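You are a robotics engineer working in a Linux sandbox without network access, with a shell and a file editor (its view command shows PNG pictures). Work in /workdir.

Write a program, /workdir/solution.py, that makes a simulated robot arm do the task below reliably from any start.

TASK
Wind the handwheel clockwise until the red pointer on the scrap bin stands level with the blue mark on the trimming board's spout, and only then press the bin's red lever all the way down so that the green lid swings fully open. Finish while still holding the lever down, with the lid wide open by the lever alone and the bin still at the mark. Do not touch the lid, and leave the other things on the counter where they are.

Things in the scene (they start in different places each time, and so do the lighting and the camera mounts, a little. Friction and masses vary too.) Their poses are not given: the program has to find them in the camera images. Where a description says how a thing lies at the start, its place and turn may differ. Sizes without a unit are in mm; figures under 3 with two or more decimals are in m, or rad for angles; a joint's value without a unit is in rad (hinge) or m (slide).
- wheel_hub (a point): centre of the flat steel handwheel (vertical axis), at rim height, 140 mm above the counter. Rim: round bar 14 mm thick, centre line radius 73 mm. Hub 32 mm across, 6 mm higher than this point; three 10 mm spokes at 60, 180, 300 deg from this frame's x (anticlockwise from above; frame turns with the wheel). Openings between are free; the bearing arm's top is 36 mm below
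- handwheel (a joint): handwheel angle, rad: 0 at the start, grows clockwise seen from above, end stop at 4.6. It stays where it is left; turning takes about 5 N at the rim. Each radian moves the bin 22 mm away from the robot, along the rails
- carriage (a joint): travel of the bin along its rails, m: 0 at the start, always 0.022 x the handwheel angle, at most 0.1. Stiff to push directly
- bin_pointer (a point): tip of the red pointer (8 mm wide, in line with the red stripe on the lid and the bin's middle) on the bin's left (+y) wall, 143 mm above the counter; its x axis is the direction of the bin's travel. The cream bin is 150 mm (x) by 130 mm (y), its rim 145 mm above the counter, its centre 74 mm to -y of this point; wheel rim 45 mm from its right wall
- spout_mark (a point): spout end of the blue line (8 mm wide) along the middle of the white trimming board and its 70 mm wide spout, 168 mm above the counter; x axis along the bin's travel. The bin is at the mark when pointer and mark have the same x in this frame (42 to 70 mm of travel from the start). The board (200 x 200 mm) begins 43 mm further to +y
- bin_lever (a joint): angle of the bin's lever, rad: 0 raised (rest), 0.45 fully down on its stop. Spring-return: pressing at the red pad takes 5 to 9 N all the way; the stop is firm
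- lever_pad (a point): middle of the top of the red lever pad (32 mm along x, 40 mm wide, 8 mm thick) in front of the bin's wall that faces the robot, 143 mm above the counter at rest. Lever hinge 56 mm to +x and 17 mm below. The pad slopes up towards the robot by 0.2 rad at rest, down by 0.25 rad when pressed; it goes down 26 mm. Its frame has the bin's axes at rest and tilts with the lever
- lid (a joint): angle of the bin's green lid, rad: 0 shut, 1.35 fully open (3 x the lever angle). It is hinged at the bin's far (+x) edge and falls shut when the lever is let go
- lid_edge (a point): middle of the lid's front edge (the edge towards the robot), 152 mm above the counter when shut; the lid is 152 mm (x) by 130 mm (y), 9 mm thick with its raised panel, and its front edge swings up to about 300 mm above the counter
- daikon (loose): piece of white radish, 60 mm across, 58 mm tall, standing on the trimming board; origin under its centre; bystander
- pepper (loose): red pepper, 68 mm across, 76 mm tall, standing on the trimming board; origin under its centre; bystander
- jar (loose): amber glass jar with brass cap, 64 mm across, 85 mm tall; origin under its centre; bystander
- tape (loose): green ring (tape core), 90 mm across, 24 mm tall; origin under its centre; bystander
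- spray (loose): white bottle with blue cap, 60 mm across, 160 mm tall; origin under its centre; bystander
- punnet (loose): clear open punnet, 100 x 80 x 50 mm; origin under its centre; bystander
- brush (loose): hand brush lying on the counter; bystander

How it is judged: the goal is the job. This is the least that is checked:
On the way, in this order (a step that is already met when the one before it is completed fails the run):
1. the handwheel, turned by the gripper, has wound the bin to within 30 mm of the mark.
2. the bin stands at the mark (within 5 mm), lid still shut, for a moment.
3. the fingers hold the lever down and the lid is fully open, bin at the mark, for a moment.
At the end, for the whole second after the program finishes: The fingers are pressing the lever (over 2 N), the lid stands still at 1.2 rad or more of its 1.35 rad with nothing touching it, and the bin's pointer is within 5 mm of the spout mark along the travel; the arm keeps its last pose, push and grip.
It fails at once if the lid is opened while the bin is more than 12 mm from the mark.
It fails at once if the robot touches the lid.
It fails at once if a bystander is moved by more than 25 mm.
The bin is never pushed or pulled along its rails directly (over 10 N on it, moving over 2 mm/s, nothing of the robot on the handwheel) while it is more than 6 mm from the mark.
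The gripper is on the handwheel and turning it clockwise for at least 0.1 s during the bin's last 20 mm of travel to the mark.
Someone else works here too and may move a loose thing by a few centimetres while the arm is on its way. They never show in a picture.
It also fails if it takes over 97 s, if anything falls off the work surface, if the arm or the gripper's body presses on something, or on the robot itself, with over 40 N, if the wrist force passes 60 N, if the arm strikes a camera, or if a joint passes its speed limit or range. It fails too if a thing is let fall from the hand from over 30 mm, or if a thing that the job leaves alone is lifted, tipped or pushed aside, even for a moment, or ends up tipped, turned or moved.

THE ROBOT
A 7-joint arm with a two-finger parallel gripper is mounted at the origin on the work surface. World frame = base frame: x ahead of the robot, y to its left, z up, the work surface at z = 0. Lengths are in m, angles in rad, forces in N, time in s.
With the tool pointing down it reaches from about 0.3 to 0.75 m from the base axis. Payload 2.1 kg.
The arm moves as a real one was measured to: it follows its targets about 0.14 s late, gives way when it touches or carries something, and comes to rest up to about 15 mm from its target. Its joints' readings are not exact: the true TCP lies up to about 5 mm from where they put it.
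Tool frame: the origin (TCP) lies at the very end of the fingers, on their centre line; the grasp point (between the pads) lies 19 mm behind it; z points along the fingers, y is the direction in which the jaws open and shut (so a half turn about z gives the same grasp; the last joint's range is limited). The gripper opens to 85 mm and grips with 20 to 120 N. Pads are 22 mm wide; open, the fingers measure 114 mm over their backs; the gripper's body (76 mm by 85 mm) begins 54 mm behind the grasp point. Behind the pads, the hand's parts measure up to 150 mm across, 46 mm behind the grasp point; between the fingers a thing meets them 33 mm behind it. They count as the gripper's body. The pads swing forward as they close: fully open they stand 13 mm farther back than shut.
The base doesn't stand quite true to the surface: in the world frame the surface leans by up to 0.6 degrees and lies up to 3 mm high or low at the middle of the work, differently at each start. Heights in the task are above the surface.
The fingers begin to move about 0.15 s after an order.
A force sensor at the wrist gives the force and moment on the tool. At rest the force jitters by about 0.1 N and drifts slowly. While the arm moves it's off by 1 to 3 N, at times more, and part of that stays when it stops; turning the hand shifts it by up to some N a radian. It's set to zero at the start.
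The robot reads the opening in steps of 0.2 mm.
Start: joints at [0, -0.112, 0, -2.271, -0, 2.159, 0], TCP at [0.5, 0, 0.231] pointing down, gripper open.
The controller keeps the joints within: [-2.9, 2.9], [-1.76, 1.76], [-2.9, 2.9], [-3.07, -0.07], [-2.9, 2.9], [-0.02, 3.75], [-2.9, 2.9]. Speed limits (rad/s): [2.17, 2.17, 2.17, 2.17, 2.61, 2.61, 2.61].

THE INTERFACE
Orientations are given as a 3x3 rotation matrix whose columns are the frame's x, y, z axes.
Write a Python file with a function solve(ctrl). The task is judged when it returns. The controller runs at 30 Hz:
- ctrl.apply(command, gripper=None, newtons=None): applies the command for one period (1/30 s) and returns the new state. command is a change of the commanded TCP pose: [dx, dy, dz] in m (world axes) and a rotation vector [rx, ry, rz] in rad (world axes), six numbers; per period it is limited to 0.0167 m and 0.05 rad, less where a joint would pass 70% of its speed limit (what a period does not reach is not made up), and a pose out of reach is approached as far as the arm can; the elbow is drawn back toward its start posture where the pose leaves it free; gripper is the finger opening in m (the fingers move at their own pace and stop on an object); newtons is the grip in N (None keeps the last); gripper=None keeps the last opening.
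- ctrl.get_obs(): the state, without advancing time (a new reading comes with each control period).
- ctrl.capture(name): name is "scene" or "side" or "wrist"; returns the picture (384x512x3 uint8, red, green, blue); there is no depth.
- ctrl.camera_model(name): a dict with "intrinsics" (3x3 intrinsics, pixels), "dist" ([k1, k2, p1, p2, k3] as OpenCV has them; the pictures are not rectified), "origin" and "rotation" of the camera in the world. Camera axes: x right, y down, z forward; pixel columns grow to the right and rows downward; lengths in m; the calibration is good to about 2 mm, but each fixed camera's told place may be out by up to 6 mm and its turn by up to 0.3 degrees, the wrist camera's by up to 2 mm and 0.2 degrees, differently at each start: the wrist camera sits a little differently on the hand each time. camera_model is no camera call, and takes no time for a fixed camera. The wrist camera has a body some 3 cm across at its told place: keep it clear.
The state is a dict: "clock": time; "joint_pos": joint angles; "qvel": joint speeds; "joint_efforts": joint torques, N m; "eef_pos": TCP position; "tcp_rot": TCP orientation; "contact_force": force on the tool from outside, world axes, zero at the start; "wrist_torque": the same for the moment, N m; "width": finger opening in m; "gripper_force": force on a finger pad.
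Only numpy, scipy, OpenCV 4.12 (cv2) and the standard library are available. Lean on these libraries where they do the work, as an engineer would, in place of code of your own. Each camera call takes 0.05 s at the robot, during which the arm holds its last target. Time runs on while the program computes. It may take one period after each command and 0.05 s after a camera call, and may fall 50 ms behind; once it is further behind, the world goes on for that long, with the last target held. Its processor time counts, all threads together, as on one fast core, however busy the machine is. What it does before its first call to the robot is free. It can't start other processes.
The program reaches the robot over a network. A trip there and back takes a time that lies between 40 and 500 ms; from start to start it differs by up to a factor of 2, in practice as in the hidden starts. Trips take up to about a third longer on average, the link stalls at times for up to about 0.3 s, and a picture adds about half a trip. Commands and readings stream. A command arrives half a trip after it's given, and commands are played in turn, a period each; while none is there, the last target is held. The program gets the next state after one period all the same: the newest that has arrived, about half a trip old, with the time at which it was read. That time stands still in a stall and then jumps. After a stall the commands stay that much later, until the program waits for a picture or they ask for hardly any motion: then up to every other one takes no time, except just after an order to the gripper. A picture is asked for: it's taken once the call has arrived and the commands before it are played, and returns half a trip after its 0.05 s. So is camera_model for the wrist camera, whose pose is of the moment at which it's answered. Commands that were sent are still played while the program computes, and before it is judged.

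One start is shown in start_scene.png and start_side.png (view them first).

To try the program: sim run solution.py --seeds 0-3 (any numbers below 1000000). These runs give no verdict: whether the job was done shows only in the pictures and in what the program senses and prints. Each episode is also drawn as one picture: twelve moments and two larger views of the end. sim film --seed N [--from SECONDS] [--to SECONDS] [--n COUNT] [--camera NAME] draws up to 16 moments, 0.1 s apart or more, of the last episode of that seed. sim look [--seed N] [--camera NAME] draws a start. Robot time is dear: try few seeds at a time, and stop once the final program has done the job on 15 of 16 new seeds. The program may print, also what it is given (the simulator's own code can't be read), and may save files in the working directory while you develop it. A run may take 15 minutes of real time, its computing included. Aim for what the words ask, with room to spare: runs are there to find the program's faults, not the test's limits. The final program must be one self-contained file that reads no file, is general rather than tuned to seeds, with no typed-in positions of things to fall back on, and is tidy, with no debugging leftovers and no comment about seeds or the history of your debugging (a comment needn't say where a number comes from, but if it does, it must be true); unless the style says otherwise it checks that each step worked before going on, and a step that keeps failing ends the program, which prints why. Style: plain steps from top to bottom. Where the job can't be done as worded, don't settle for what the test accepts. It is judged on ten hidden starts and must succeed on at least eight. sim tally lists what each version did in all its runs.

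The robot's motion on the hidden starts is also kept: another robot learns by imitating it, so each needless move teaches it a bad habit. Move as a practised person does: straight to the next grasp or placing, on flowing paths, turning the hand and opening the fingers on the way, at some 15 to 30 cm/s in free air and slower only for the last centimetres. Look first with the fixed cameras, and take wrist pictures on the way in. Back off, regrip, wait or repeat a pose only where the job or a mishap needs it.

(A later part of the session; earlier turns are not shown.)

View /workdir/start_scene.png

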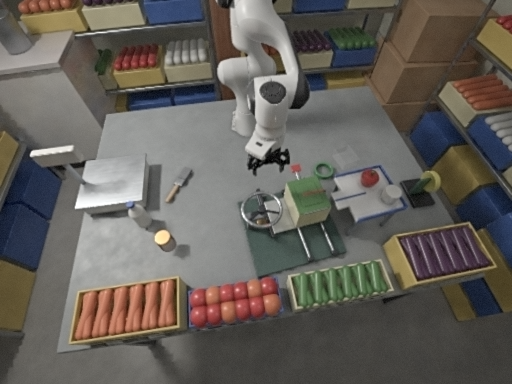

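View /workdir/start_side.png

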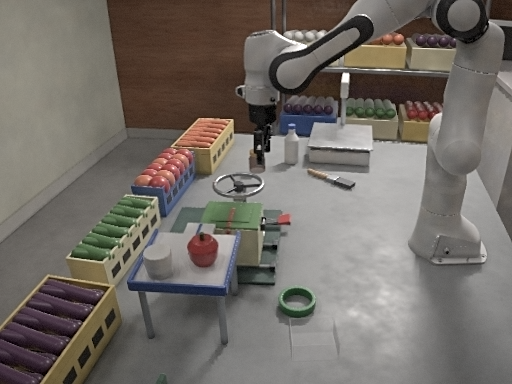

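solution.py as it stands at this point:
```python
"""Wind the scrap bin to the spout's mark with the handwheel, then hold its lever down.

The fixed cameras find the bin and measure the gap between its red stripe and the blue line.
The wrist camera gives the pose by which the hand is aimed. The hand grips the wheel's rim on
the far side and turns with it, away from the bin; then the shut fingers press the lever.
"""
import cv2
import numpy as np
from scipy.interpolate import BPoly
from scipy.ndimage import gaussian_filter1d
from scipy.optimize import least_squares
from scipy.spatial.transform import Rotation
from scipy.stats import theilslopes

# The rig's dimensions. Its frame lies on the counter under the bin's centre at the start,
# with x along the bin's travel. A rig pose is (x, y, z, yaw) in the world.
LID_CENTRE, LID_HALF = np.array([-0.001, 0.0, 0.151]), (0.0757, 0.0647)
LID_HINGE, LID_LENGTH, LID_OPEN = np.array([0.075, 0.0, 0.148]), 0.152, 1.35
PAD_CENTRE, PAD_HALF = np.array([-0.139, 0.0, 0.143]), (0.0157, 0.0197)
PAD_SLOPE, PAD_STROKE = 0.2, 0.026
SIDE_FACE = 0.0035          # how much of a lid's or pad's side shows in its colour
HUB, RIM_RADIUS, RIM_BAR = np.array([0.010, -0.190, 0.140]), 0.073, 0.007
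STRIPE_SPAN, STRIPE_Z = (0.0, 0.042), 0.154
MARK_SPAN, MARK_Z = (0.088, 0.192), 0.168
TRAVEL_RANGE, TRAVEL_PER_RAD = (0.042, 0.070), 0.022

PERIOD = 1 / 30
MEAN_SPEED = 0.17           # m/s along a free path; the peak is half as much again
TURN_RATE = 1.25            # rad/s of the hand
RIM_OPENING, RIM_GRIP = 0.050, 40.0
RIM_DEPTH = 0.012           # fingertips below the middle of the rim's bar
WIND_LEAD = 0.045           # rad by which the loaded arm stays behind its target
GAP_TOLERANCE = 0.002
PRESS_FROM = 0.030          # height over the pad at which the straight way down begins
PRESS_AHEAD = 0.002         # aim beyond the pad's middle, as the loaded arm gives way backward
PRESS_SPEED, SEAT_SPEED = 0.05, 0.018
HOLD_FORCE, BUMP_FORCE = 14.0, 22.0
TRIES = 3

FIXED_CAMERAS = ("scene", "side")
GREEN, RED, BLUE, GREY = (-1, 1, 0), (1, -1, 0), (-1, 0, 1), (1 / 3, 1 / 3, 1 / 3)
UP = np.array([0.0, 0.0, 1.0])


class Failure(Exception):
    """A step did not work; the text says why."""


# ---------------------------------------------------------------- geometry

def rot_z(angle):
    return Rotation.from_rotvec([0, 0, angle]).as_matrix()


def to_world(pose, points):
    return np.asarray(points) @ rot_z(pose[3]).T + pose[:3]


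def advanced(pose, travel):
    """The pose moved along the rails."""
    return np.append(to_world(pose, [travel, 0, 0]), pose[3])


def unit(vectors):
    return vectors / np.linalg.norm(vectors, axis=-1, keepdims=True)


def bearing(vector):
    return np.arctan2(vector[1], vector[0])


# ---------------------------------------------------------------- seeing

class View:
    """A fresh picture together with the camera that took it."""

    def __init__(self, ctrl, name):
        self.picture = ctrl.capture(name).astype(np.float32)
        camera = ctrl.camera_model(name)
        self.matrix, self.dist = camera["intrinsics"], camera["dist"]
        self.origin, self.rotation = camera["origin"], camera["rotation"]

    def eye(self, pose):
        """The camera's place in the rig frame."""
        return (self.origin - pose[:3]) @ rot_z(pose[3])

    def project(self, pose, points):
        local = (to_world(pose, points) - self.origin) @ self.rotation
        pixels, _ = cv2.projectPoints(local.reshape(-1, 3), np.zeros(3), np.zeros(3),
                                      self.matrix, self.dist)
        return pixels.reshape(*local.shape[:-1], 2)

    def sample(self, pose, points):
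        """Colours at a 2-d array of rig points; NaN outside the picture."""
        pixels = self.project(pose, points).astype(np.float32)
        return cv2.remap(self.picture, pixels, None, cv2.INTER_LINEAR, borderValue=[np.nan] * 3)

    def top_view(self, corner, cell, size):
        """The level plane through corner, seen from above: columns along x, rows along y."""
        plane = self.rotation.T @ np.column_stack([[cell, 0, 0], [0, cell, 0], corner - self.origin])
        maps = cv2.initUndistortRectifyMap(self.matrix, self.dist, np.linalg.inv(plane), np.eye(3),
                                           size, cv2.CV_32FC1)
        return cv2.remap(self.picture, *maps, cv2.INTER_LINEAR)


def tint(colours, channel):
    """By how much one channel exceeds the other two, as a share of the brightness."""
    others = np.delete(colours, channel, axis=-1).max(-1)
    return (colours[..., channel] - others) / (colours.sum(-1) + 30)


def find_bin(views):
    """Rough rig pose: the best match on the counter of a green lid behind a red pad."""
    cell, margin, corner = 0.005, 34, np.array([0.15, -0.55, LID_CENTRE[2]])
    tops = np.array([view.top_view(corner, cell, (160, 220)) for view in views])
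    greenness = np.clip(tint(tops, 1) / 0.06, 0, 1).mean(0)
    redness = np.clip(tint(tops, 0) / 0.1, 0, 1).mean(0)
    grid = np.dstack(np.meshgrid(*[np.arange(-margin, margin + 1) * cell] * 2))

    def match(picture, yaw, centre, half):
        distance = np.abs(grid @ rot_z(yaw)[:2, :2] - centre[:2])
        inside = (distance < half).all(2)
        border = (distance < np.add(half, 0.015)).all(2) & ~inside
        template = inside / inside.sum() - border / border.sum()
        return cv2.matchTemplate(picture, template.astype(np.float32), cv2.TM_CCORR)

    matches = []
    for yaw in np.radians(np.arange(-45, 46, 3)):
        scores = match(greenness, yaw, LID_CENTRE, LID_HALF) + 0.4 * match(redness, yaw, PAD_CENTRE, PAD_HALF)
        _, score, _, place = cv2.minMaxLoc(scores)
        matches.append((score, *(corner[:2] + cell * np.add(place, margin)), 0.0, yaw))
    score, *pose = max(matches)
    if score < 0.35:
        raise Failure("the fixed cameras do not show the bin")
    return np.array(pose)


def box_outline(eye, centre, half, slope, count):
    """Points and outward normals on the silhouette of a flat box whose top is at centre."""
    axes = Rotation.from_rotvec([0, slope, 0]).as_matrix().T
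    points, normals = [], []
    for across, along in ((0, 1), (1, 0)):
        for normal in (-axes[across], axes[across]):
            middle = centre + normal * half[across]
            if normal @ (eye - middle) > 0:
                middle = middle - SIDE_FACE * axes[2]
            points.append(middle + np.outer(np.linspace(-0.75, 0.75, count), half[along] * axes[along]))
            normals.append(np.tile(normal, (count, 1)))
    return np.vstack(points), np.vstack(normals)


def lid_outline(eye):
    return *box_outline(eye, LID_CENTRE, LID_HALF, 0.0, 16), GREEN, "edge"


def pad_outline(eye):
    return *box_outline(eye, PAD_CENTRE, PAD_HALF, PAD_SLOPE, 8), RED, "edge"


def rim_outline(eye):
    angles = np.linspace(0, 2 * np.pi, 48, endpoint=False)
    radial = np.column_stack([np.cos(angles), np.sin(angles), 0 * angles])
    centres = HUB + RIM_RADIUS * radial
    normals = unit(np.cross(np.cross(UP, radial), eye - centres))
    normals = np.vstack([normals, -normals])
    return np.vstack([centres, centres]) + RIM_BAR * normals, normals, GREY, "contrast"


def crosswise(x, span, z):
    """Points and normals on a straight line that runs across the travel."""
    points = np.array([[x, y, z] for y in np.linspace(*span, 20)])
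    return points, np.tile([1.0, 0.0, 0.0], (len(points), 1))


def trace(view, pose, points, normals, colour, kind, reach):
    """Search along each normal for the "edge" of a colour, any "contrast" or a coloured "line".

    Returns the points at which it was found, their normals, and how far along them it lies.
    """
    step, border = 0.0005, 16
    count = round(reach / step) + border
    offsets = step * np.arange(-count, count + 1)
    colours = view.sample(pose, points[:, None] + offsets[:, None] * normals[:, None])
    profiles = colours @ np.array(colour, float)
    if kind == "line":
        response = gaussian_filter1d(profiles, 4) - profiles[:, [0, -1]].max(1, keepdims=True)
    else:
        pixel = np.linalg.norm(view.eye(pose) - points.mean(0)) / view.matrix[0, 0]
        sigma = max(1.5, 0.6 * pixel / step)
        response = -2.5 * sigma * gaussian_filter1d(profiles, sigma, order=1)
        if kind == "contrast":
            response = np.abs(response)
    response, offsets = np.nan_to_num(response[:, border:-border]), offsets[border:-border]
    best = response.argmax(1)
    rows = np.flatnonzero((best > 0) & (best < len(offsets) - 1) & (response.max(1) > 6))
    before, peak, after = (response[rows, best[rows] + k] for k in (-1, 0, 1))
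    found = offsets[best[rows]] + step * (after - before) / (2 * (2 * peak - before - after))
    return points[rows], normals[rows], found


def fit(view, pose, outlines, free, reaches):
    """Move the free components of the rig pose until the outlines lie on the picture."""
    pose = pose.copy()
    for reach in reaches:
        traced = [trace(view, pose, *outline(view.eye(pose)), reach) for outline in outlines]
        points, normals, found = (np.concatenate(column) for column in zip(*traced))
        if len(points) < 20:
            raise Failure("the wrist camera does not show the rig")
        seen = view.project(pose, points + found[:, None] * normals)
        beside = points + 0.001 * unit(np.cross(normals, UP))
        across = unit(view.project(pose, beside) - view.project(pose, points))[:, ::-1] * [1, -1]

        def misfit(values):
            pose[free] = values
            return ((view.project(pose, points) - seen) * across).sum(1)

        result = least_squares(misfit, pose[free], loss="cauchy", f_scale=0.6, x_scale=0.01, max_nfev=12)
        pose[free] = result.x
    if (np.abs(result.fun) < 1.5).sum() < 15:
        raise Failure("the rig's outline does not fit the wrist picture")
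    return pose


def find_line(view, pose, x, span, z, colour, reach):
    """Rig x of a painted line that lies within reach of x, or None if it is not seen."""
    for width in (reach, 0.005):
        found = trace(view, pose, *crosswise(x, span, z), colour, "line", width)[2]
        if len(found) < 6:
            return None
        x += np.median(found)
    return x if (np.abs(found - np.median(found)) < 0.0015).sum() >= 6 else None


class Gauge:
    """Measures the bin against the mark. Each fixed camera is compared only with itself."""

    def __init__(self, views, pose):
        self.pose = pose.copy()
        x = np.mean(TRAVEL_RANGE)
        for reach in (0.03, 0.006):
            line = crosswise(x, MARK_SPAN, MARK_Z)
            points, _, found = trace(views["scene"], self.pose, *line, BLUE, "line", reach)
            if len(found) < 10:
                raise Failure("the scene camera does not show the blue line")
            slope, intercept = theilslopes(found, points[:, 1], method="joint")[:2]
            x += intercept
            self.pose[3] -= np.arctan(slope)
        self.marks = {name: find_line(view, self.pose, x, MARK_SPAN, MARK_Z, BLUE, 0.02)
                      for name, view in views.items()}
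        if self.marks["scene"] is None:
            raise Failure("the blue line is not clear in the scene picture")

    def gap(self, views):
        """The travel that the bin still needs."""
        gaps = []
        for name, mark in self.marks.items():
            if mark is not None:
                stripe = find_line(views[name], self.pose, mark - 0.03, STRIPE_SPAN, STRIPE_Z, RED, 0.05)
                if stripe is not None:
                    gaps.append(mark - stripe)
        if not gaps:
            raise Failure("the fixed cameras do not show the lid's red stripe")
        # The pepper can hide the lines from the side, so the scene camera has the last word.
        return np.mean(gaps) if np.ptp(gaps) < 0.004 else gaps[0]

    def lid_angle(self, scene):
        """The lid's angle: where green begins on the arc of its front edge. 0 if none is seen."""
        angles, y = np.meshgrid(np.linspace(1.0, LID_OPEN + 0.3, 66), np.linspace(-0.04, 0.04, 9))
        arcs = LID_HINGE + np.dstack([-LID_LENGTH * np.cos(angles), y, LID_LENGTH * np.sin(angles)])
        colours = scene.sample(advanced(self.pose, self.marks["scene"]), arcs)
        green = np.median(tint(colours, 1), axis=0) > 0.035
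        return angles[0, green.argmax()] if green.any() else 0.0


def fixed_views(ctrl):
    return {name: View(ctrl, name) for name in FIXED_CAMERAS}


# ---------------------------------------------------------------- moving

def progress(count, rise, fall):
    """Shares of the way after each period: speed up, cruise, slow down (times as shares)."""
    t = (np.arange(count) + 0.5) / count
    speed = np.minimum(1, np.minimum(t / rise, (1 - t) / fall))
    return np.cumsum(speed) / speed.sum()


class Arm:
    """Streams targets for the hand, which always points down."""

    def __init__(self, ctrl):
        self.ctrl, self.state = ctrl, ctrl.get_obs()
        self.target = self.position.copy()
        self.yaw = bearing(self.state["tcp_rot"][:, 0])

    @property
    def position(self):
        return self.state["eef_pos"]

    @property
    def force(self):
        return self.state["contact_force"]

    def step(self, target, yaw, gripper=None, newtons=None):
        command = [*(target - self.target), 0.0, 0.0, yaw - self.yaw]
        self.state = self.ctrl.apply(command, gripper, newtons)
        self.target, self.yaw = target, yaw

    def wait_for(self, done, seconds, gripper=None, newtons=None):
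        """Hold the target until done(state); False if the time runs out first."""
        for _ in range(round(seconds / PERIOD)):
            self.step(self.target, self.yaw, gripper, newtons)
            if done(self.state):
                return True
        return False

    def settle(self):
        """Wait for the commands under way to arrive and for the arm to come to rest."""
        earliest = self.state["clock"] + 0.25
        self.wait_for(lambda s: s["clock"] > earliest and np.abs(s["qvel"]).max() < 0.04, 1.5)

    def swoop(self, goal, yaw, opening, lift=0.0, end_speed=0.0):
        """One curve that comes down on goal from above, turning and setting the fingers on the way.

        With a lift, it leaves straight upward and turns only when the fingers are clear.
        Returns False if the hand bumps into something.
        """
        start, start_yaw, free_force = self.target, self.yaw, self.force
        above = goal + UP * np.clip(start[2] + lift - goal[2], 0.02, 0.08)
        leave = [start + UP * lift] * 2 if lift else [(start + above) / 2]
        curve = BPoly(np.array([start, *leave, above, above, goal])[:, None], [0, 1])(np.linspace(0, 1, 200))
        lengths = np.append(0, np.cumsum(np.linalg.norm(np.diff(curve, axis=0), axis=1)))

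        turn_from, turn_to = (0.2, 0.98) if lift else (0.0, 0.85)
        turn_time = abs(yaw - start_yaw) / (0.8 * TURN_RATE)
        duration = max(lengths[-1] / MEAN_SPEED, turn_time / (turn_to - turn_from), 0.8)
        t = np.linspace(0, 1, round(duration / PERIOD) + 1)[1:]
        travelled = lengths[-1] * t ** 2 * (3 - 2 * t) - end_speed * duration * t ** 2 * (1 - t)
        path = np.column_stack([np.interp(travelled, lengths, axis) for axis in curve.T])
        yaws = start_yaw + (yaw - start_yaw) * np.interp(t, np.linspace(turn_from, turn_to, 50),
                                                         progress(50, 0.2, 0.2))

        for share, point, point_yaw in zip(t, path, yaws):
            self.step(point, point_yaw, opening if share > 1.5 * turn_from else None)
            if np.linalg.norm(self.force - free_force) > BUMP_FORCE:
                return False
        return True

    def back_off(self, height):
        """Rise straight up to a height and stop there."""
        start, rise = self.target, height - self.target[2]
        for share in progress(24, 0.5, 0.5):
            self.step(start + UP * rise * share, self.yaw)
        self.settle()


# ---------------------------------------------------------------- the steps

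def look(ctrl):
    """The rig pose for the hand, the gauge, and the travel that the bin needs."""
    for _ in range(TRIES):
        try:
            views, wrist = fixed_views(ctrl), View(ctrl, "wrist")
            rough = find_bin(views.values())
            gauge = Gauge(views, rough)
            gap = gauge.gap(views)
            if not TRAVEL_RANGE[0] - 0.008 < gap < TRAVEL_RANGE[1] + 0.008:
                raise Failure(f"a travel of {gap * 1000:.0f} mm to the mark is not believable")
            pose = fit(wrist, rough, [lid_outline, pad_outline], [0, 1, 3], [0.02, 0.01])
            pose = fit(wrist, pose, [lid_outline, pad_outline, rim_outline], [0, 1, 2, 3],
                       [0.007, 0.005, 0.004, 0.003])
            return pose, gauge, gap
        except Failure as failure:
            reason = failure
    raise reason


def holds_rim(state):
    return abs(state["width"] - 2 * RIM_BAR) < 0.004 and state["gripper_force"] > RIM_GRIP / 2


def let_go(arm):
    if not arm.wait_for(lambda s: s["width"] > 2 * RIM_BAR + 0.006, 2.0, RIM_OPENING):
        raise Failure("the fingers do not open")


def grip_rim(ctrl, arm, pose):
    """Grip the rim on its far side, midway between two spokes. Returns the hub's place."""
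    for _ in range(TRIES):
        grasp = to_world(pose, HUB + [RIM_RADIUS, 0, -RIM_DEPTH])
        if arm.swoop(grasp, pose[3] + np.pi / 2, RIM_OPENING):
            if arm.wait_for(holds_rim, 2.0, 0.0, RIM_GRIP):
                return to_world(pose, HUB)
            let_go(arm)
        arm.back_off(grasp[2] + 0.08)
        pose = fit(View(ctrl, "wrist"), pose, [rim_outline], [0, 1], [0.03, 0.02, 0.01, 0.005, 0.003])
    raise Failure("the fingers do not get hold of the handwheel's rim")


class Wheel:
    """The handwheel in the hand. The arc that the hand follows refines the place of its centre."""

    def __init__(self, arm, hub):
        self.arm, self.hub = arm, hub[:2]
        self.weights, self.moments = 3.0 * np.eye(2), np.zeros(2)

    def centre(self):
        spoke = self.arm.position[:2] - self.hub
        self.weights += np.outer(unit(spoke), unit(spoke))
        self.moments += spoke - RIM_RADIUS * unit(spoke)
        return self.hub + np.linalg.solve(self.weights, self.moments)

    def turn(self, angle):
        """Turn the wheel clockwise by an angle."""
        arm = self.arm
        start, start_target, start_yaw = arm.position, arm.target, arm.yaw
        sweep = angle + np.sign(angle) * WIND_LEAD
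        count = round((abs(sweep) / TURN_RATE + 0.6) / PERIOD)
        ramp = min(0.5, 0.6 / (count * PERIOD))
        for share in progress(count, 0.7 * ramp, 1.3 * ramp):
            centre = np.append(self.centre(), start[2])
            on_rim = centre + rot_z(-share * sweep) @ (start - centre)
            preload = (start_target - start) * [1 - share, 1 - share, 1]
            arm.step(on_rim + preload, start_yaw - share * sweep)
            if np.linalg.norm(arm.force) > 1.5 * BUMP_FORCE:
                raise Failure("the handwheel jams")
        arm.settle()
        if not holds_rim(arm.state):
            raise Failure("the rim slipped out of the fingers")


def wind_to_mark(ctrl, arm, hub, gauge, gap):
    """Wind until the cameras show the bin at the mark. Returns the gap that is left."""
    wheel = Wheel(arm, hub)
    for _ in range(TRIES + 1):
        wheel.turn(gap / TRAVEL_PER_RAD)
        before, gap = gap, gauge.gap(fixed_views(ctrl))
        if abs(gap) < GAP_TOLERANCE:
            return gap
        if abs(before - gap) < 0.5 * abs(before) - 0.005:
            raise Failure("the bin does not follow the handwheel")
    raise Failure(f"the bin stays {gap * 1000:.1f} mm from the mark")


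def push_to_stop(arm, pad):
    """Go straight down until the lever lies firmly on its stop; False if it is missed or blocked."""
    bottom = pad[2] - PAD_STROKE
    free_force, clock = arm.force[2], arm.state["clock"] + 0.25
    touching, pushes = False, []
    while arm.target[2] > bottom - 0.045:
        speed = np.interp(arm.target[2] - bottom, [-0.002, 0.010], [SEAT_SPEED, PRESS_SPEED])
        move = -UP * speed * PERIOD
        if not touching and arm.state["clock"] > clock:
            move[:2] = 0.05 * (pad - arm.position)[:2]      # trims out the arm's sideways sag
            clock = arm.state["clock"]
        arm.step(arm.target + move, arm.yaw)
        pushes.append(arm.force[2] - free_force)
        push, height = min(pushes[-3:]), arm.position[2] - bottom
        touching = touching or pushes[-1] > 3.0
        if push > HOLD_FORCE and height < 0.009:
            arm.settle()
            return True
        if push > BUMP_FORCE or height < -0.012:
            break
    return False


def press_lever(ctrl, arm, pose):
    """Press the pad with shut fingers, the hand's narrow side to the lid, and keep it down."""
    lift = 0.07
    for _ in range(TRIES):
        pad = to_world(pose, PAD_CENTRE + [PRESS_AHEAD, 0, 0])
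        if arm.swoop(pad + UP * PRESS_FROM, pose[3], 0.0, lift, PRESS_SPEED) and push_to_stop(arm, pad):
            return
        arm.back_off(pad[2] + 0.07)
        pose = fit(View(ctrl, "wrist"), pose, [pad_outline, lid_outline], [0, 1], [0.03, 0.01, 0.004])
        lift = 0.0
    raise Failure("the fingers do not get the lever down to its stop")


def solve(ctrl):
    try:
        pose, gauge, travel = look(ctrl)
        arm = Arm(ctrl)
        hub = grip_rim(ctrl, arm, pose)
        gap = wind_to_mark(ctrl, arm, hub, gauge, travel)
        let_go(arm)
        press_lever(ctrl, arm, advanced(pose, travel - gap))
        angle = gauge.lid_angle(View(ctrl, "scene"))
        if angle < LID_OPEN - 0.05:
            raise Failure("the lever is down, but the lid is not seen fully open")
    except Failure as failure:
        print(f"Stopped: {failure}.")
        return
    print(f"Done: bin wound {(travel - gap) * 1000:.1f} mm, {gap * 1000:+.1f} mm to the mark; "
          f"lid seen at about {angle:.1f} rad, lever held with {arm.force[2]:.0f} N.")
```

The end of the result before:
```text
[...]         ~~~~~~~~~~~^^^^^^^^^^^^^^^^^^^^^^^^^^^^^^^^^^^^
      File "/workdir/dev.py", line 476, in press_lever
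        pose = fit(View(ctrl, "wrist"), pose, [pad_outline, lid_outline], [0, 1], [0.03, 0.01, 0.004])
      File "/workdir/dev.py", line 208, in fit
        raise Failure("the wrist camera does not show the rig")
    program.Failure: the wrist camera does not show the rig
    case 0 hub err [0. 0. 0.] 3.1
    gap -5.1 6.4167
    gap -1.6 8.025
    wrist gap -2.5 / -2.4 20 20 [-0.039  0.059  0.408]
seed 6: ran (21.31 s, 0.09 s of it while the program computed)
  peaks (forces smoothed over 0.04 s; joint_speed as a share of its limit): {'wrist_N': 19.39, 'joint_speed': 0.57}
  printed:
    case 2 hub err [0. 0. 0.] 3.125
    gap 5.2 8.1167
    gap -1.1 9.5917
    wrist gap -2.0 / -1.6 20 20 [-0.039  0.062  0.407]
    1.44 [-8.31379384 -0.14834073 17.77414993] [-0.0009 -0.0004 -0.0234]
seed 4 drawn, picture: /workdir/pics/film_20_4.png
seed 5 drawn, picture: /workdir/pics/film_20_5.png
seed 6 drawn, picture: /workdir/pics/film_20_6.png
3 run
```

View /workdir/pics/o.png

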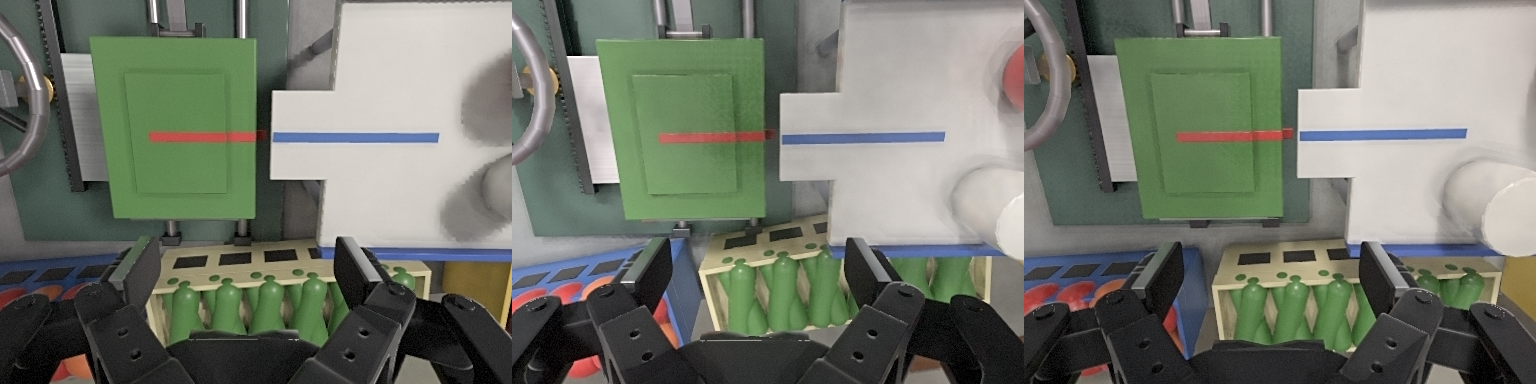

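```bash
cd /workdir; python3 - <<'E'
s=open('solution.py').read()
def rep(a,b):
    global s
    assert s.count(a)==1,a
    s=s.replace(a,b)
rep("len(points) < 20","len(points) < 8")
rep("[0, 1], [0.03, 0.01, 0.004])","[0, 1], [0.045, 0.02, 0.01, 0.004])")
rep("GAP_TOLERANCE = 0.002\n","GAP_TOLERANCE = 0.002\nGAP_BIAS = 0.0006           # by this the fixed cameras read more than close wrist pictures do\n")
rep("gaps.append(mark - stripe)","gaps.append(mark - stripe - GAP_BIAS)")
open('solution.py','w').write(s)
E
cat > inj.py <<'E'

_p=press_lever
def press_lever(ctrl,arm,p):
    _p(ctrl,arm,advanced(p,-.03)); print((arm.position-to_world(p,PAD_CENTRE)).round(4))
E
cat solution.py inj.py > dev.py; sim run dev.py --seeds 5; sim run solution.py --seeds 100-107
```

```text
seed 5: ran (17.57 s, 0.1 s of it while the program computed)
  peaks (forces smoothed over 0.04 s; joint_speed as a share of its limit): {'wrist_N': 17.14, 'joint_speed': 0.53}
  printed:
    [-0.0019  0.0007 -0.0213]
    Done: bin wound 44.0 mm, -0.1 mm to the mark; lid seen at about 1.4 rad, lever held with 16 N.
seed 5 drawn, picture: /workdir/pics/film_21_5.png
1 run
seed 100: ran (13.2 s, 0.11 s of it while the program computed)
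  peaks (forces smoothed over 0.04 s; joint_speed as a share of its limit): {'wrist_N': 17.47, 'joint_speed': 0.55}
  printed:
    Done: bin wound 66.8 mm, +0.5 mm to the mark; lid seen at about 1.4 rad, lever held with 15 N.
seed 101: ran (13.02 s, 0.1 s of it while the program computed)
  peaks (forces smoothed over 0.04 s; joint_speed as a share of its limit): {'wrist_N': 18.82, 'joint_speed': 0.55}
  printed:
    Done: bin wound 50.5 mm, -0.2 mm to the mark; lid seen at about 1.4 rad, lever held with 17 N.
seed 102: ran (12.34 s, 0.1 s of it while the program computed)
  peaks (forces smoothed over 0.04 s; joint_speed as a share of its limit): {'wrist_N': 19.15, 'joint_speed': 0.59}
  printed:
    Done: bin wound 61.0 mm, -0.3 mm to the mark; lid seen at about 1.4 rad, lever held with 17 N.
seed 103: ran (14.63 s, 0.08 s of it while the program computed)
  peaks (forces smoothed over 0.04 s; joint_speed as a share of its limit): {'wrist_N': 18.03, 'joint_speed': 0.51}
  printed:
    Done: bin wound 65.8 mm, -0.3 mm to the mark; lid seen at about 1.4 rad, lever held with 16 N.
seed 104: ran (12.44 s, 0.09 s of it while the program computed)
  peaks (forces smoothed over 0.04 s; joint_speed as a share of its limit): {'wrist_N': 18.74, 'joint_speed': 0.54}
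  printed:
    Done: bin wound 52.2 mm, -0.0 mm to the mark; lid seen at about 1.4 rad, lever held with 17 N.
seed 105: ran (12.76 s, 0.09 s of it while the program computed)
  peaks (forces smoothed over 0.04 s; joint_speed as a share of its limit): {'wrist_N': 17.44, 'joint_speed': 0.52}
  printed:
    Done: bin wound 53.9 mm, -0.6 mm to the mark; lid seen at about 1.4 rad, lever held with 15 N.
seed 106: ran (14.89 s, 0.09 s of it while the program computed)
  peaks (forces smoothed over 0.04 s; joint_speed as a share of its limit): {'wrist_N': 19.14, 'joint_speed': 0.53}
  printed:
    Done: bin wound 70.0 mm, -0.6 mm to the mark; lid seen at about 1.4 rad, lever held with 17 N.
seed 107: ran (13.98 s, 0.09 s of it while the program computed)
  peaks (forces smoothed over 0.04 s; joint_speed as a share of its limit): {'wrist_N': 19.6, 'joint_speed': 0.54}
  printed:
    Done: bin wound 56.5 mm, -0.0 mm to the mark; lid seen at about 1.4 rad, lever held with 17 N.
seed 100 drawn, picture: /workdir/pics/film_29_100.png
seed 101 drawn, picture: /workdir/pics/film_29_101.png
seed 102 drawn, picture: /workdir/pics/film_29_102.png
seed 103 drawn, picture: /workdir/pics/film_29_103.png
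seed 104 drawn, picture: /workdir/pics/film_29_104.png
seed 105 drawn, picture: /workdir/pics/film_29_105.png
seed 106 drawn, picture: /workdir/pics/film_29_106.png
seed 107 drawn, picture: /workdir/pics/film_29_107.png
8 run
```

View /workdir/pics/film_29_106.png

```bash
cd /workdir; sim film --seed 102 --from 6 --to 12.3 --n 16 --camera side; sed -n '255,500p' solution.py
```

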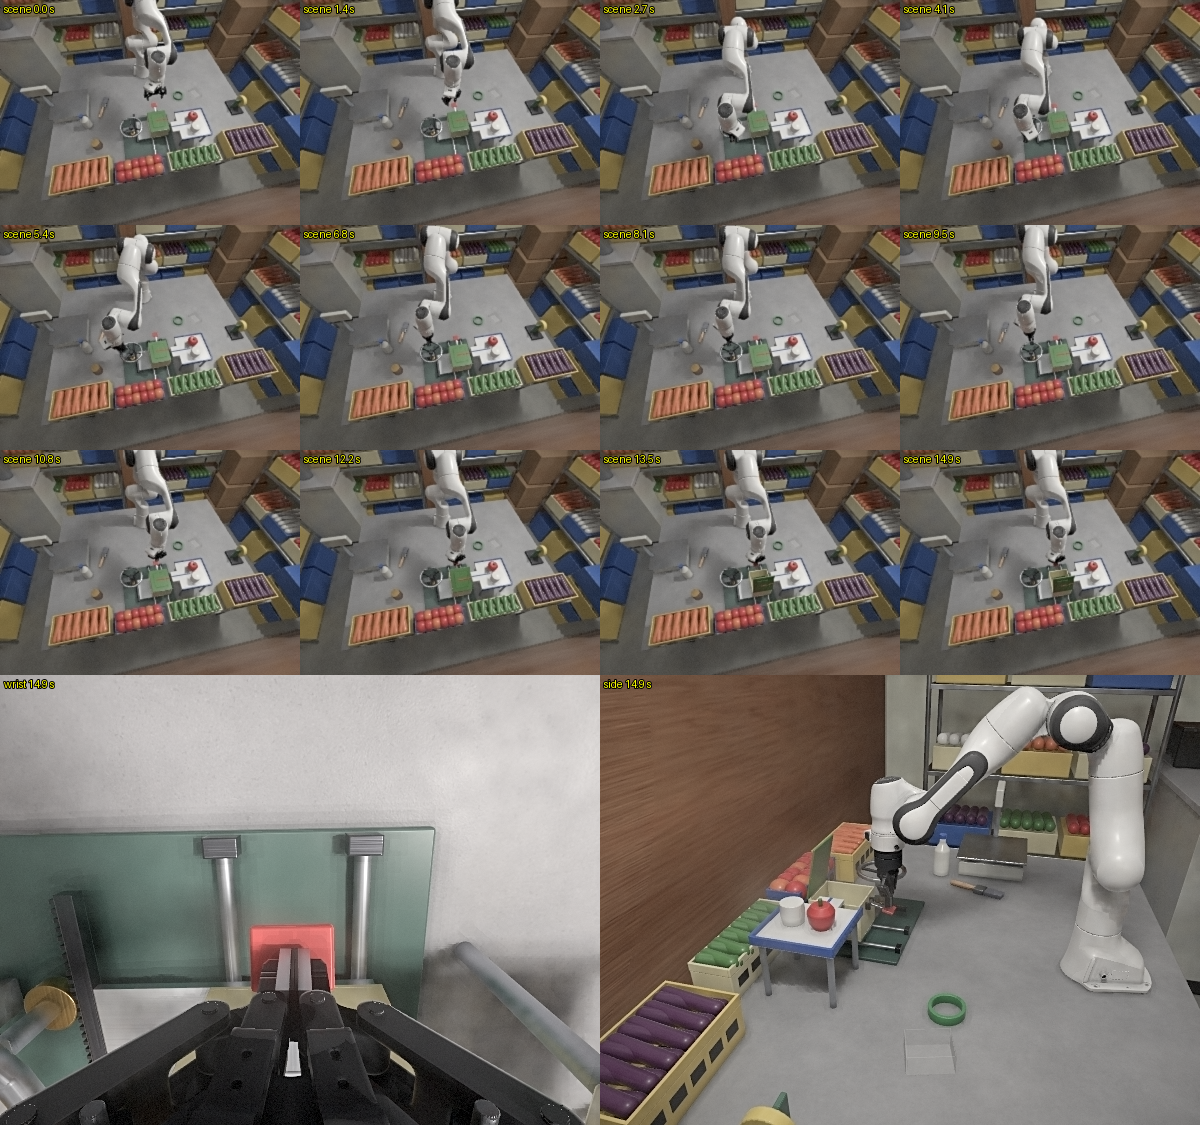

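```text
picture: /workdir/pics/part_0_102.png
        """The travel that the bin still needs."""
        gaps = []
        for name, mark in self.marks.items():
            if mark is not None:
                stripe = find_line(views[name], self.pose, mark - 0.03, STRIPE_SPAN, STRIPE_Z, RED, 0.05)
                if stripe is not None:
                    gaps.append(mark - stripe - GAP_BIAS)
        if not gaps:
            raise Failure("the fixed cameras do not show the lid's red stripe")
        # The pepper can hide the lines from the side, so the scene camera has the last word.
        return np.mean(gaps) if np.ptp(gaps) < 0.004 else gaps[0]

    def lid_angle(self, scene):
        """The lid's angle: where green begins on the arc of its front edge. 0 if none is seen."""
        angles, y = np.meshgrid(np.linspace(1.0, LID_OPEN + 0.3, 66), np.linspace(-0.04, 0.04, 9))
        arcs = LID_HINGE + np.dstack([-LID_LENGTH * np.cos(angles), y, LID_LENGTH * np.sin(angles)])
        colours = scene.sample(advanced(self.pose, self.marks["scene"]), arcs)
        green = np.median(tint(colours, 1), axis=0) > 0.035
        return angles[0, green.argmax()] if green.any() else 0.0


def fixed_views(ctrl):
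    return {name: View(ctrl, name) for name in FIXED_CAMERAS}


# ---------------------------------------------------------------- moving

def progress(count, rise, fall):
    """Shares of the way after each period: speed up, cruise, slow down (times as shares)."""
    t = (np.arange(count) + 0.5) / count
    speed = np.minimum(1, np.minimum(t / rise, (1 - t) / fall))
    return np.cumsum(speed) / speed.sum()


class Arm:
    """Streams targets for the hand, which always points down."""

    def __init__(self, ctrl):
        self.ctrl, self.state = ctrl, ctrl.get_obs()
        self.target = self.position.copy()
        self.yaw = bearing(self.state["tcp_rot"][:, 0])

    @property
    def position(self):
        return self.state["eef_pos"]

    @property
    def force(self):
        return self.state["contact_force"]

    def step(self, target, yaw, gripper=None, newtons=None):
        command = [*(target - self.target), 0.0, 0.0, yaw - self.yaw]
        self.state = self.ctrl.apply(command, gripper, newtons)
        self.target, self.yaw = target, yaw

    def wait_for(self, done, seconds, gripper=None, newtons=None):
        """Hold the target until done(state); False if the time runs out first."""
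        for _ in range(round(seconds / PERIOD)):
            self.step(self.target, self.yaw, gripper, newtons)
            if done(self.state):
                return True
        return False

    def settle(self):
        """Wait for the commands under way to arrive and for the arm to come to rest."""
        earliest = self.state["clock"] + 0.25
        self.wait_for(lambda s: s["clock"] > earliest and np.abs(s["qvel"]).max() < 0.04, 1.5)

    def swoop(self, goal, yaw, opening, lift=0.0, end_speed=0.0):
        """One curve that comes down on goal from above, turning and setting the fingers on the way.

        With a lift, it leaves straight upward and turns only when the fingers are clear.
        Returns False if the hand bumps into something.
        """
        start, start_yaw, free_force = self.target, self.yaw, self.force
        above = goal + UP * np.clip(start[2] + lift - goal[2], 0.02, 0.08)
        leave = [start + UP * lift] * 2 if lift else [(start + above) / 2]
        curve = BPoly(np.array([start, *leave, above, above, goal])[:, None], [0, 1])(np.linspace(0, 1, 200))
        lengths = np.append(0, np.cumsum(np.linalg.norm(np.diff(curve, axis=0), axis=1)))

        turn_from, turn_to = (0.2, 0.98) if lift else (0.0, 0.85)
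        turn_time = abs(yaw - start_yaw) / (0.8 * TURN_RATE)
        duration = max(lengths[-1] / MEAN_SPEED, turn_time / (turn_to - turn_from), 0.8)
        t = np.linspace(0, 1, round(duration / PERIOD) + 1)[1:]
        travelled = lengths[-1] * t ** 2 * (3 - 2 * t) - end_speed * duration * t ** 2 * (1 - t)
        path = np.column_stack([np.interp(travelled, lengths, axis) for axis in curve.T])
        yaws = start_yaw + (yaw - start_yaw) * np.interp(t, np.linspace(turn_from, turn_to, 50),
                                                         progress(50, 0.2, 0.2))

        for share, point, point_yaw in zip(t, path, yaws):
            self.step(point, point_yaw, opening if share > 1.5 * turn_from else None)
            if np.linalg.norm(self.force - free_force) > BUMP_FORCE:
                return False
        return True

    def back_off(self, height):
        """Rise straight up to a height and stop there."""
        start, rise = self.target, height - self.target[2]
        for share in progress(24, 0.5, 0.5):
            self.step(start + UP * rise * share, self.yaw)
        self.settle()


# ---------------------------------------------------------------- the steps

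def look(ctrl):
    """The rig pose for the hand, the gauge, and the travel that the bin needs."""
    for _ in range(TRIES):
        try:
            views, wrist = fixed_views(ctrl), View(ctrl, "wrist")
            rough = find_bin(views.values())
            gauge = Gauge(views, rough)
            gap = gauge.gap(views)
            if not TRAVEL_RANGE[0] - 0.008 < gap < TRAVEL_RANGE[1] + 0.008:
                raise Failure(f"a travel of {gap * 1000:.0f} mm to the mark is not believable")
            pose = fit(wrist, rough, [lid_outline, pad_outline], [0, 1, 3], [0.02, 0.01])
            pose = fit(wrist, pose, [lid_outline, pad_outline, rim_outline], [0, 1, 2, 3],
                       [0.007, 0.005, 0.004, 0.003])
            return pose, gauge, gap
        except Failure as failure:
            reason = failure
    raise reason


def holds_rim(state):
    return abs(state["width"] - 2 * RIM_BAR) < 0.004 and state["gripper_force"] > RIM_GRIP / 2


def let_go(arm):
    if not arm.wait_for(lambda s: s["width"] > 2 * RIM_BAR + 0.006, 2.0, RIM_OPENING):
        raise Failure("the fingers do not open")


def grip_rim(ctrl, arm, pose):
    """Grip the rim on its far side, midway between two spokes. Returns the hub's place."""
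    for _ in range(TRIES):
        grasp = to_world(pose, HUB + [RIM_RADIUS, 0, -RIM_DEPTH])
        if arm.swoop(grasp, pose[3] + np.pi / 2, RIM_OPENING):
            if arm.wait_for(holds_rim, 2.0, 0.0, RIM_GRIP):
                return to_world(pose, HUB)
            let_go(arm)
        arm.back_off(grasp[2] + 0.08)
        pose = fit(View(ctrl, "wrist"), pose, [rim_outline], [0, 1], [0.03, 0.02, 0.01, 0.005, 0.003])
    raise Failure("the fingers do not get hold of the handwheel's rim")


class Wheel:
    """The handwheel in the hand. The arc that the hand follows refines the place of its centre."""

    def __init__(self, arm, hub):
        self.arm, self.hub = arm, hub[:2]
        self.weights, self.moments = 3.0 * np.eye(2), np.zeros(2)

    def centre(self):
        spoke = self.arm.position[:2] - self.hub
        self.weights += np.outer(unit(spoke), unit(spoke))
        self.moments += spoke - RIM_RADIUS * unit(spoke)
        return self.hub + np.linalg.solve(self.weights, self.moments)

    def turn(self, angle):
        """Turn the wheel clockwise by an angle."""
        arm = self.arm
        start, start_target, start_yaw = arm.position, arm.target, arm.yaw
        sweep = angle + np.sign(angle) * WIND_LEAD
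        count = round((abs(sweep) / TURN_RATE + 0.6) / PERIOD)
        ramp = min(0.5, 0.6 / (count * PERIOD))
        for share in progress(count, 0.7 * ramp, 1.3 * ramp):
            centre = np.append(self.centre(), start[2])
            on_rim = centre + rot_z(-share * sweep) @ (start - centre)
            preload = (start_target - start) * [1 - share, 1 - share, 1]
            arm.step(on_rim + preload, start_yaw - share * sweep)
            if np.linalg.norm(arm.force) > 1.5 * BUMP_FORCE:
                raise Failure("the handwheel jams")
        arm.settle()
        if not holds_rim(arm.state):
            raise Failure("the rim slipped out of the fingers")


def wind_to_mark(ctrl, arm, hub, gauge, gap):
    """Wind until the cameras show the bin at the mark. Returns the gap that is left."""
    wheel = Wheel(arm, hub)
    for _ in range(TRIES + 1):
        wheel.turn(gap / TRAVEL_PER_RAD)
        before, gap = gap, gauge.gap(fixed_views(ctrl))
        if abs(gap) < GAP_TOLERANCE:
            return gap
        if abs(before - gap) < 0.5 * abs(before) - 0.005:
            raise Failure("the bin does not follow the handwheel")
    raise Failure(f"the bin stays {gap * 1000:.1f} mm from the mark")


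def push_to_stop(arm, pad):
    """Go straight down until the lever lies firmly on its stop; False if it is missed or blocked."""
    bottom = pad[2] - PAD_STROKE
    free_force, clock = arm.force[2], arm.state["clock"] + 0.25
    touching, pushes = False, []
    while arm.target[2] > bottom - 0.045:
        speed = np.interp(arm.target[2] - bottom, [-0.002, 0.010], [SEAT_SPEED, PRESS_SPEED])
        move = -UP * speed * PERIOD
        if not touching and arm.state["clock"] > clock:
            move[:2] = 0.05 * (pad - arm.position)[:2]      # trims out the arm's sideways sag
            clock = arm.state["clock"]
        arm.step(arm.target + move, arm.yaw)
        pushes.append(arm.force[2] - free_force)
        push, height = min(pushes[-3:]), arm.position[2] - bottom
        touching = touching or pushes[-1] > 3.0
        if push > HOLD_FORCE and height < 0.009:
            arm.settle()
            return True
        if push > BUMP_FORCE or height < -0.012:
            break
    return False


def press_lever(ctrl, arm, pose):
    """Press the pad with shut fingers, the hand's narrow side to the lid, and keep it down."""
    lift = 0.07
    for _ in range(TRIES):
        pad = to_world(pose, PAD_CENTRE + [PRESS_AHEAD, 0, 0])
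        if arm.swoop(pad + UP * PRESS_FROM, pose[3], 0.0, lift, PRESS_SPEED) and push_to_stop(arm, pad):
            return
        arm.back_off(pad[2] + 0.07)
        pose = fit(View(ctrl, "wrist"), pose, [pad_outline, lid_outline], [0, 1], [0.045, 0.02, 0.01, 0.004])
        lift = 0.0
    raise Failure("the fingers do not get the lever down to its stop")


def solve(ctrl):
    try:
        pose, gauge, travel = look(ctrl)
        arm = Arm(ctrl)
        hub = grip_rim(ctrl, arm, pose)
        gap = wind_to_mark(ctrl, arm, hub, gauge, travel)
        let_go(arm)
        press_lever(ctrl, arm, advanced(pose, travel - gap))
        angle = gauge.lid_angle(View(ctrl, "scene"))
        if angle < LID_OPEN - 0.05:
            raise Failure("the lever is down, but the lid is not seen fully open")
    except Failure as failure:
        print(f"Stopped: {failure}.")
        return
    print(f"Done: bin wound {(travel - gap) * 1000:.1f} mm, {gap * 1000:+.1f} mm to the mark; "
          f"lid seen at about {angle:.1f} rad, lever held with {arm.force[2]:.0f} N.")
```

View /workdir/pics/part_0_102.png

```bash
cd /workdir; sim run solution.py --seeds 108-115 | grep -v drawn; sim tally
```

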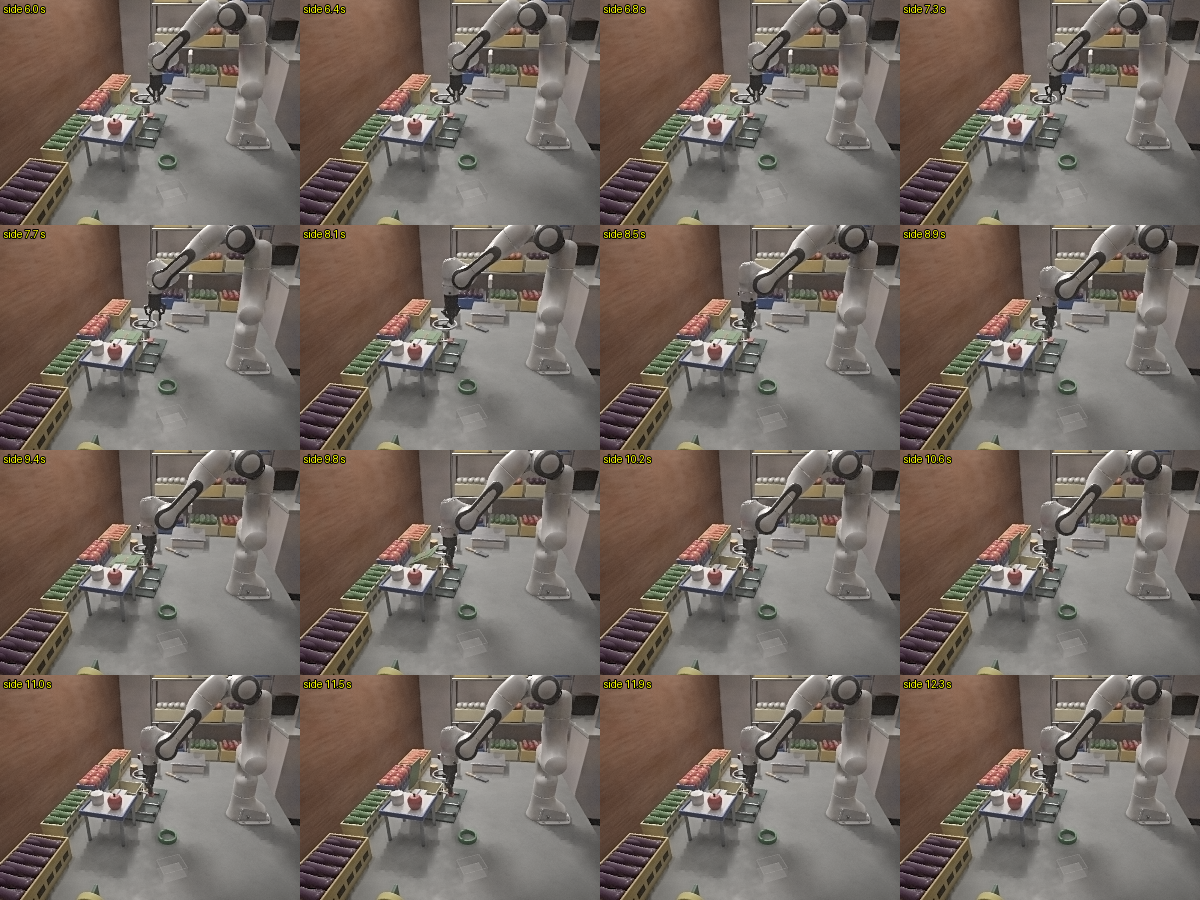

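```text
seed 108: ran (12.52 s, 0.1 s of it while the program computed)
  peaks (forces smoothed over 0.04 s; joint_speed as a share of its limit): {'wrist_N': 19.69, 'joint_speed': 0.54}
  printed:
    Done: bin wound 48.0 mm, +0.2 mm to the mark; lid seen at about 1.4 rad, lever held with 18 N.
seed 109: ran (13.1 s, 0.1 s of it while the program computed)
  peaks (forces smoothed over 0.04 s; joint_speed as a share of its limit): {'wrist_N': 16.71, 'joint_speed': 0.53}
  printed:
    Done: bin wound 56.2 mm, +0.1 mm to the mark; lid seen at about 1.4 rad, lever held with 15 N.
seed 110: ran (12.4 s, 0.12 s of it while the program computed)
  peaks (forces smoothed over 0.04 s; joint_speed as a share of its limit): {'wrist_N': 17.72, 'joint_speed': 0.54}
  printed:
    Done: bin wound 47.0 mm, +0.8 mm to the mark; lid seen at about 1.4 rad, lever held with 16 N.
seed 111: ran (13.87 s, 0.1 s of it while the program computed)
  peaks (forces smoothed over 0.04 s; joint_speed as a share of its limit): {'wrist_N': 17.6, 'joint_speed': 0.56}
  printed:
    Done: bin wound 63.4 mm, -0.5 mm to the mark; lid seen at about 1.4 rad, lever held with 16 N.
seed 112: ran (11.98 s, 0.08 s of it while the program computed)
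  peaks (forces smoothed over 0.04 s; joint_speed as a share of its limit): {'wrist_N': 17.84, 'joint_speed': 0.57}
  printed:
    Done: bin wound 43.2 mm, +0.4 mm to the mark; lid seen at about 1.4 rad, lever held with 16 N.
seed 113: ran (13.57 s, 0.07 s of it while the program computed)
  peaks (forces smoothed over 0.04 s; joint_speed as a share of its limit): {'wrist_N': 18.74, 'joint_speed': 0.56}
  printed:
    Done: bin wound 55.1 mm, -0.3 mm to the mark; lid seen at about 1.4 rad, lever held with 17 N.
seed 114: ran (13.33 s, 0.08 s of it while the program computed)
  peaks (forces smoothed over 0.04 s; joint_speed as a share of its limit): {'wrist_N': 17.58, 'joint_speed': 0.56}
  printed:
    Done: bin wound 58.9 mm, -0.4 mm to the mark; lid seen at about 1.4 rad, lever held with 16 N.
seed 115: ran (11.61 s, 0.1 s of it while the program computed)
  peaks (forces smoothed over 0.04 s; joint_speed as a share of its limit): {'wrist_N': 17.93, 'joint_speed': 0.48}
  printed:
    Done: bin wound 40.6 mm, +0.6 mm to the mark; lid seen at about 1.4 rad, lever held with 16 N.
8 run
version 1, grab.py: 8 runs, on seeds 0-7; peak wrist force 0 N, highest fall 0 mm, largest shift of a thing to be left alone 0 mm
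version 2, dev.py: 2 runs, on seeds 0-1; peak wrist force 17 N, highest fall 0 mm, largest shift of a thing to be left alone 0 mm
version 3, dev.py: 3 runs, on seeds 2-4; peak wrist force 24 N, highest fall 0 mm, largest shift of a thing to be left alone 0 mm
version 4, dev.py: 4 runs, on seeds 3-6; peak wrist force 20 N, highest fall 0 mm, largest shift of a thing to be left alone 0 mm
version 5, dev.py: 3 runs, on seeds 4-6; peak wrist force 32 N, highest fall 0 mm, largest shift of a thing to be left alone 0 mm
version 6, dev.py: 1 runs, on seeds 5; peak wrist force 17 N, highest fall 0 mm, largest shift of a thing to be left alone 0 mm
version 7, solution.py as it stands: 16 runs, on seeds 100-115; peak wrist force 20 N, highest fall 0 mm, largest shift of a thing to be left alone 0 mm
```

```bash
cd /workdir; python3 -c "
import cv2,glob,numpy as np
T=[]
for s in range(100,116):
    im=cv2.imread(glob.glob('pics/film_*_%d.png'%s)[0]);T.append(np.hstack([im[860:1080,200:400],im[790:1010,720:980]]))
cv2.imwrite('pics/o.png',np.vstack([np.hstack(T[i:i+4]) for i in range(0,16,4)]))"; rm -f dev.py inj.py logw.py mot.py t?.py l*.py o.py per.py v.py grab.py; rm -rf d __pycache__; ls
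```

View /workdir/pics/o.png

```text
pics
solution.py
start_scene.png
start_side.png
```

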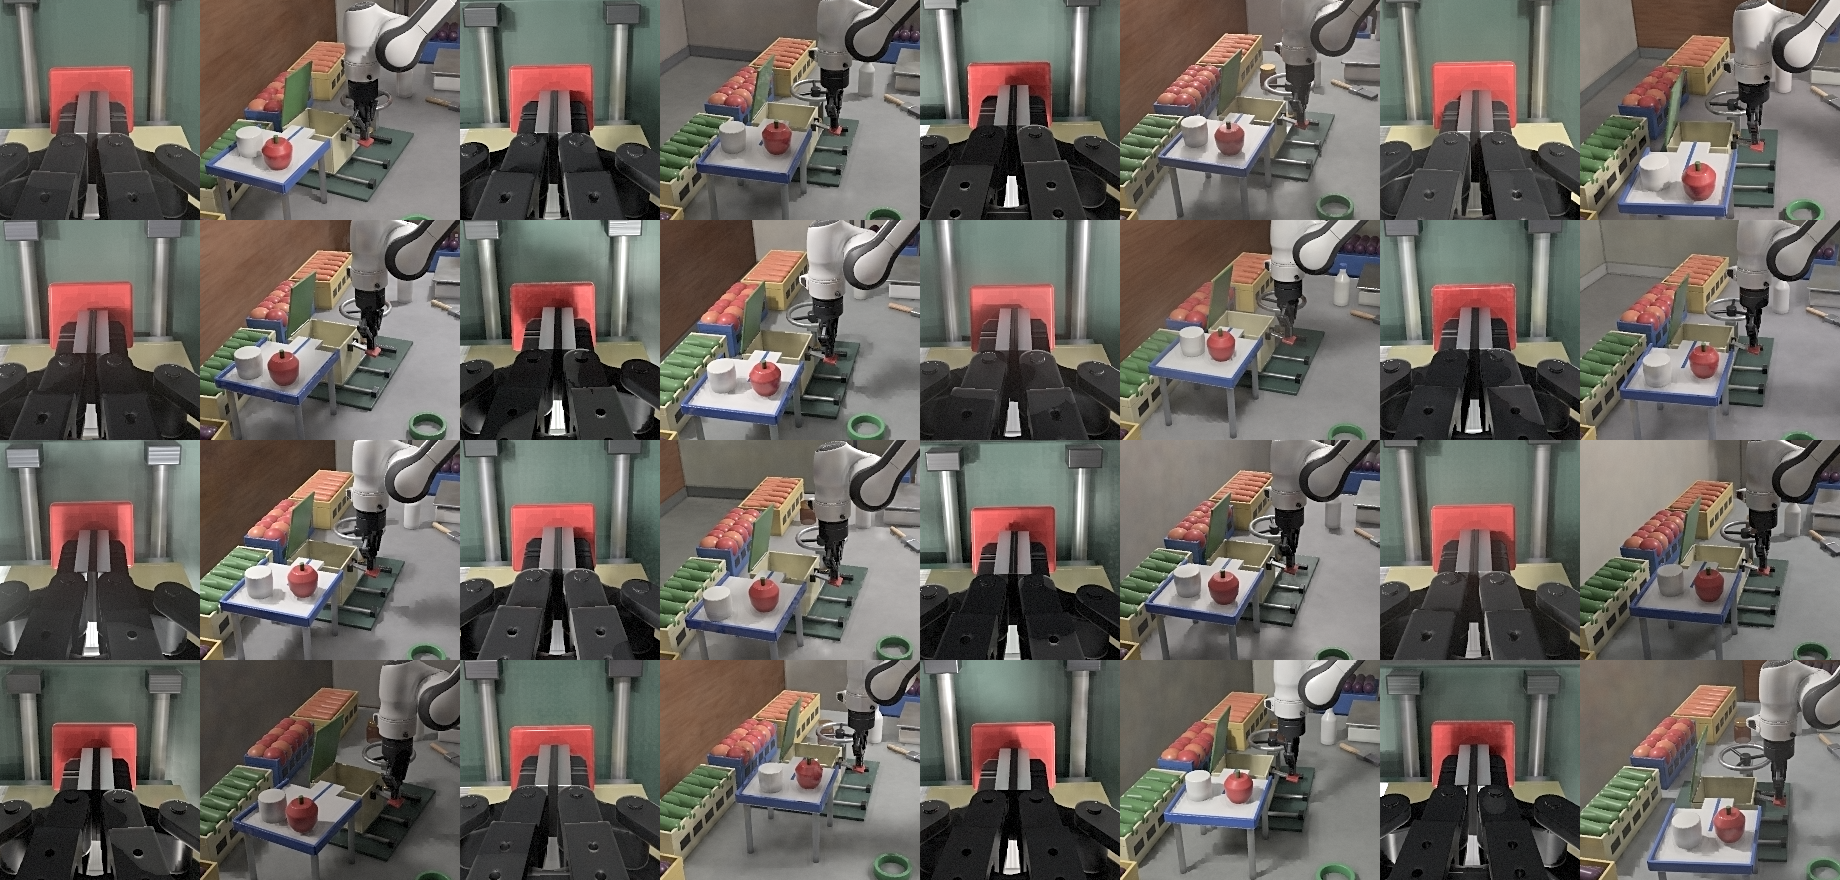

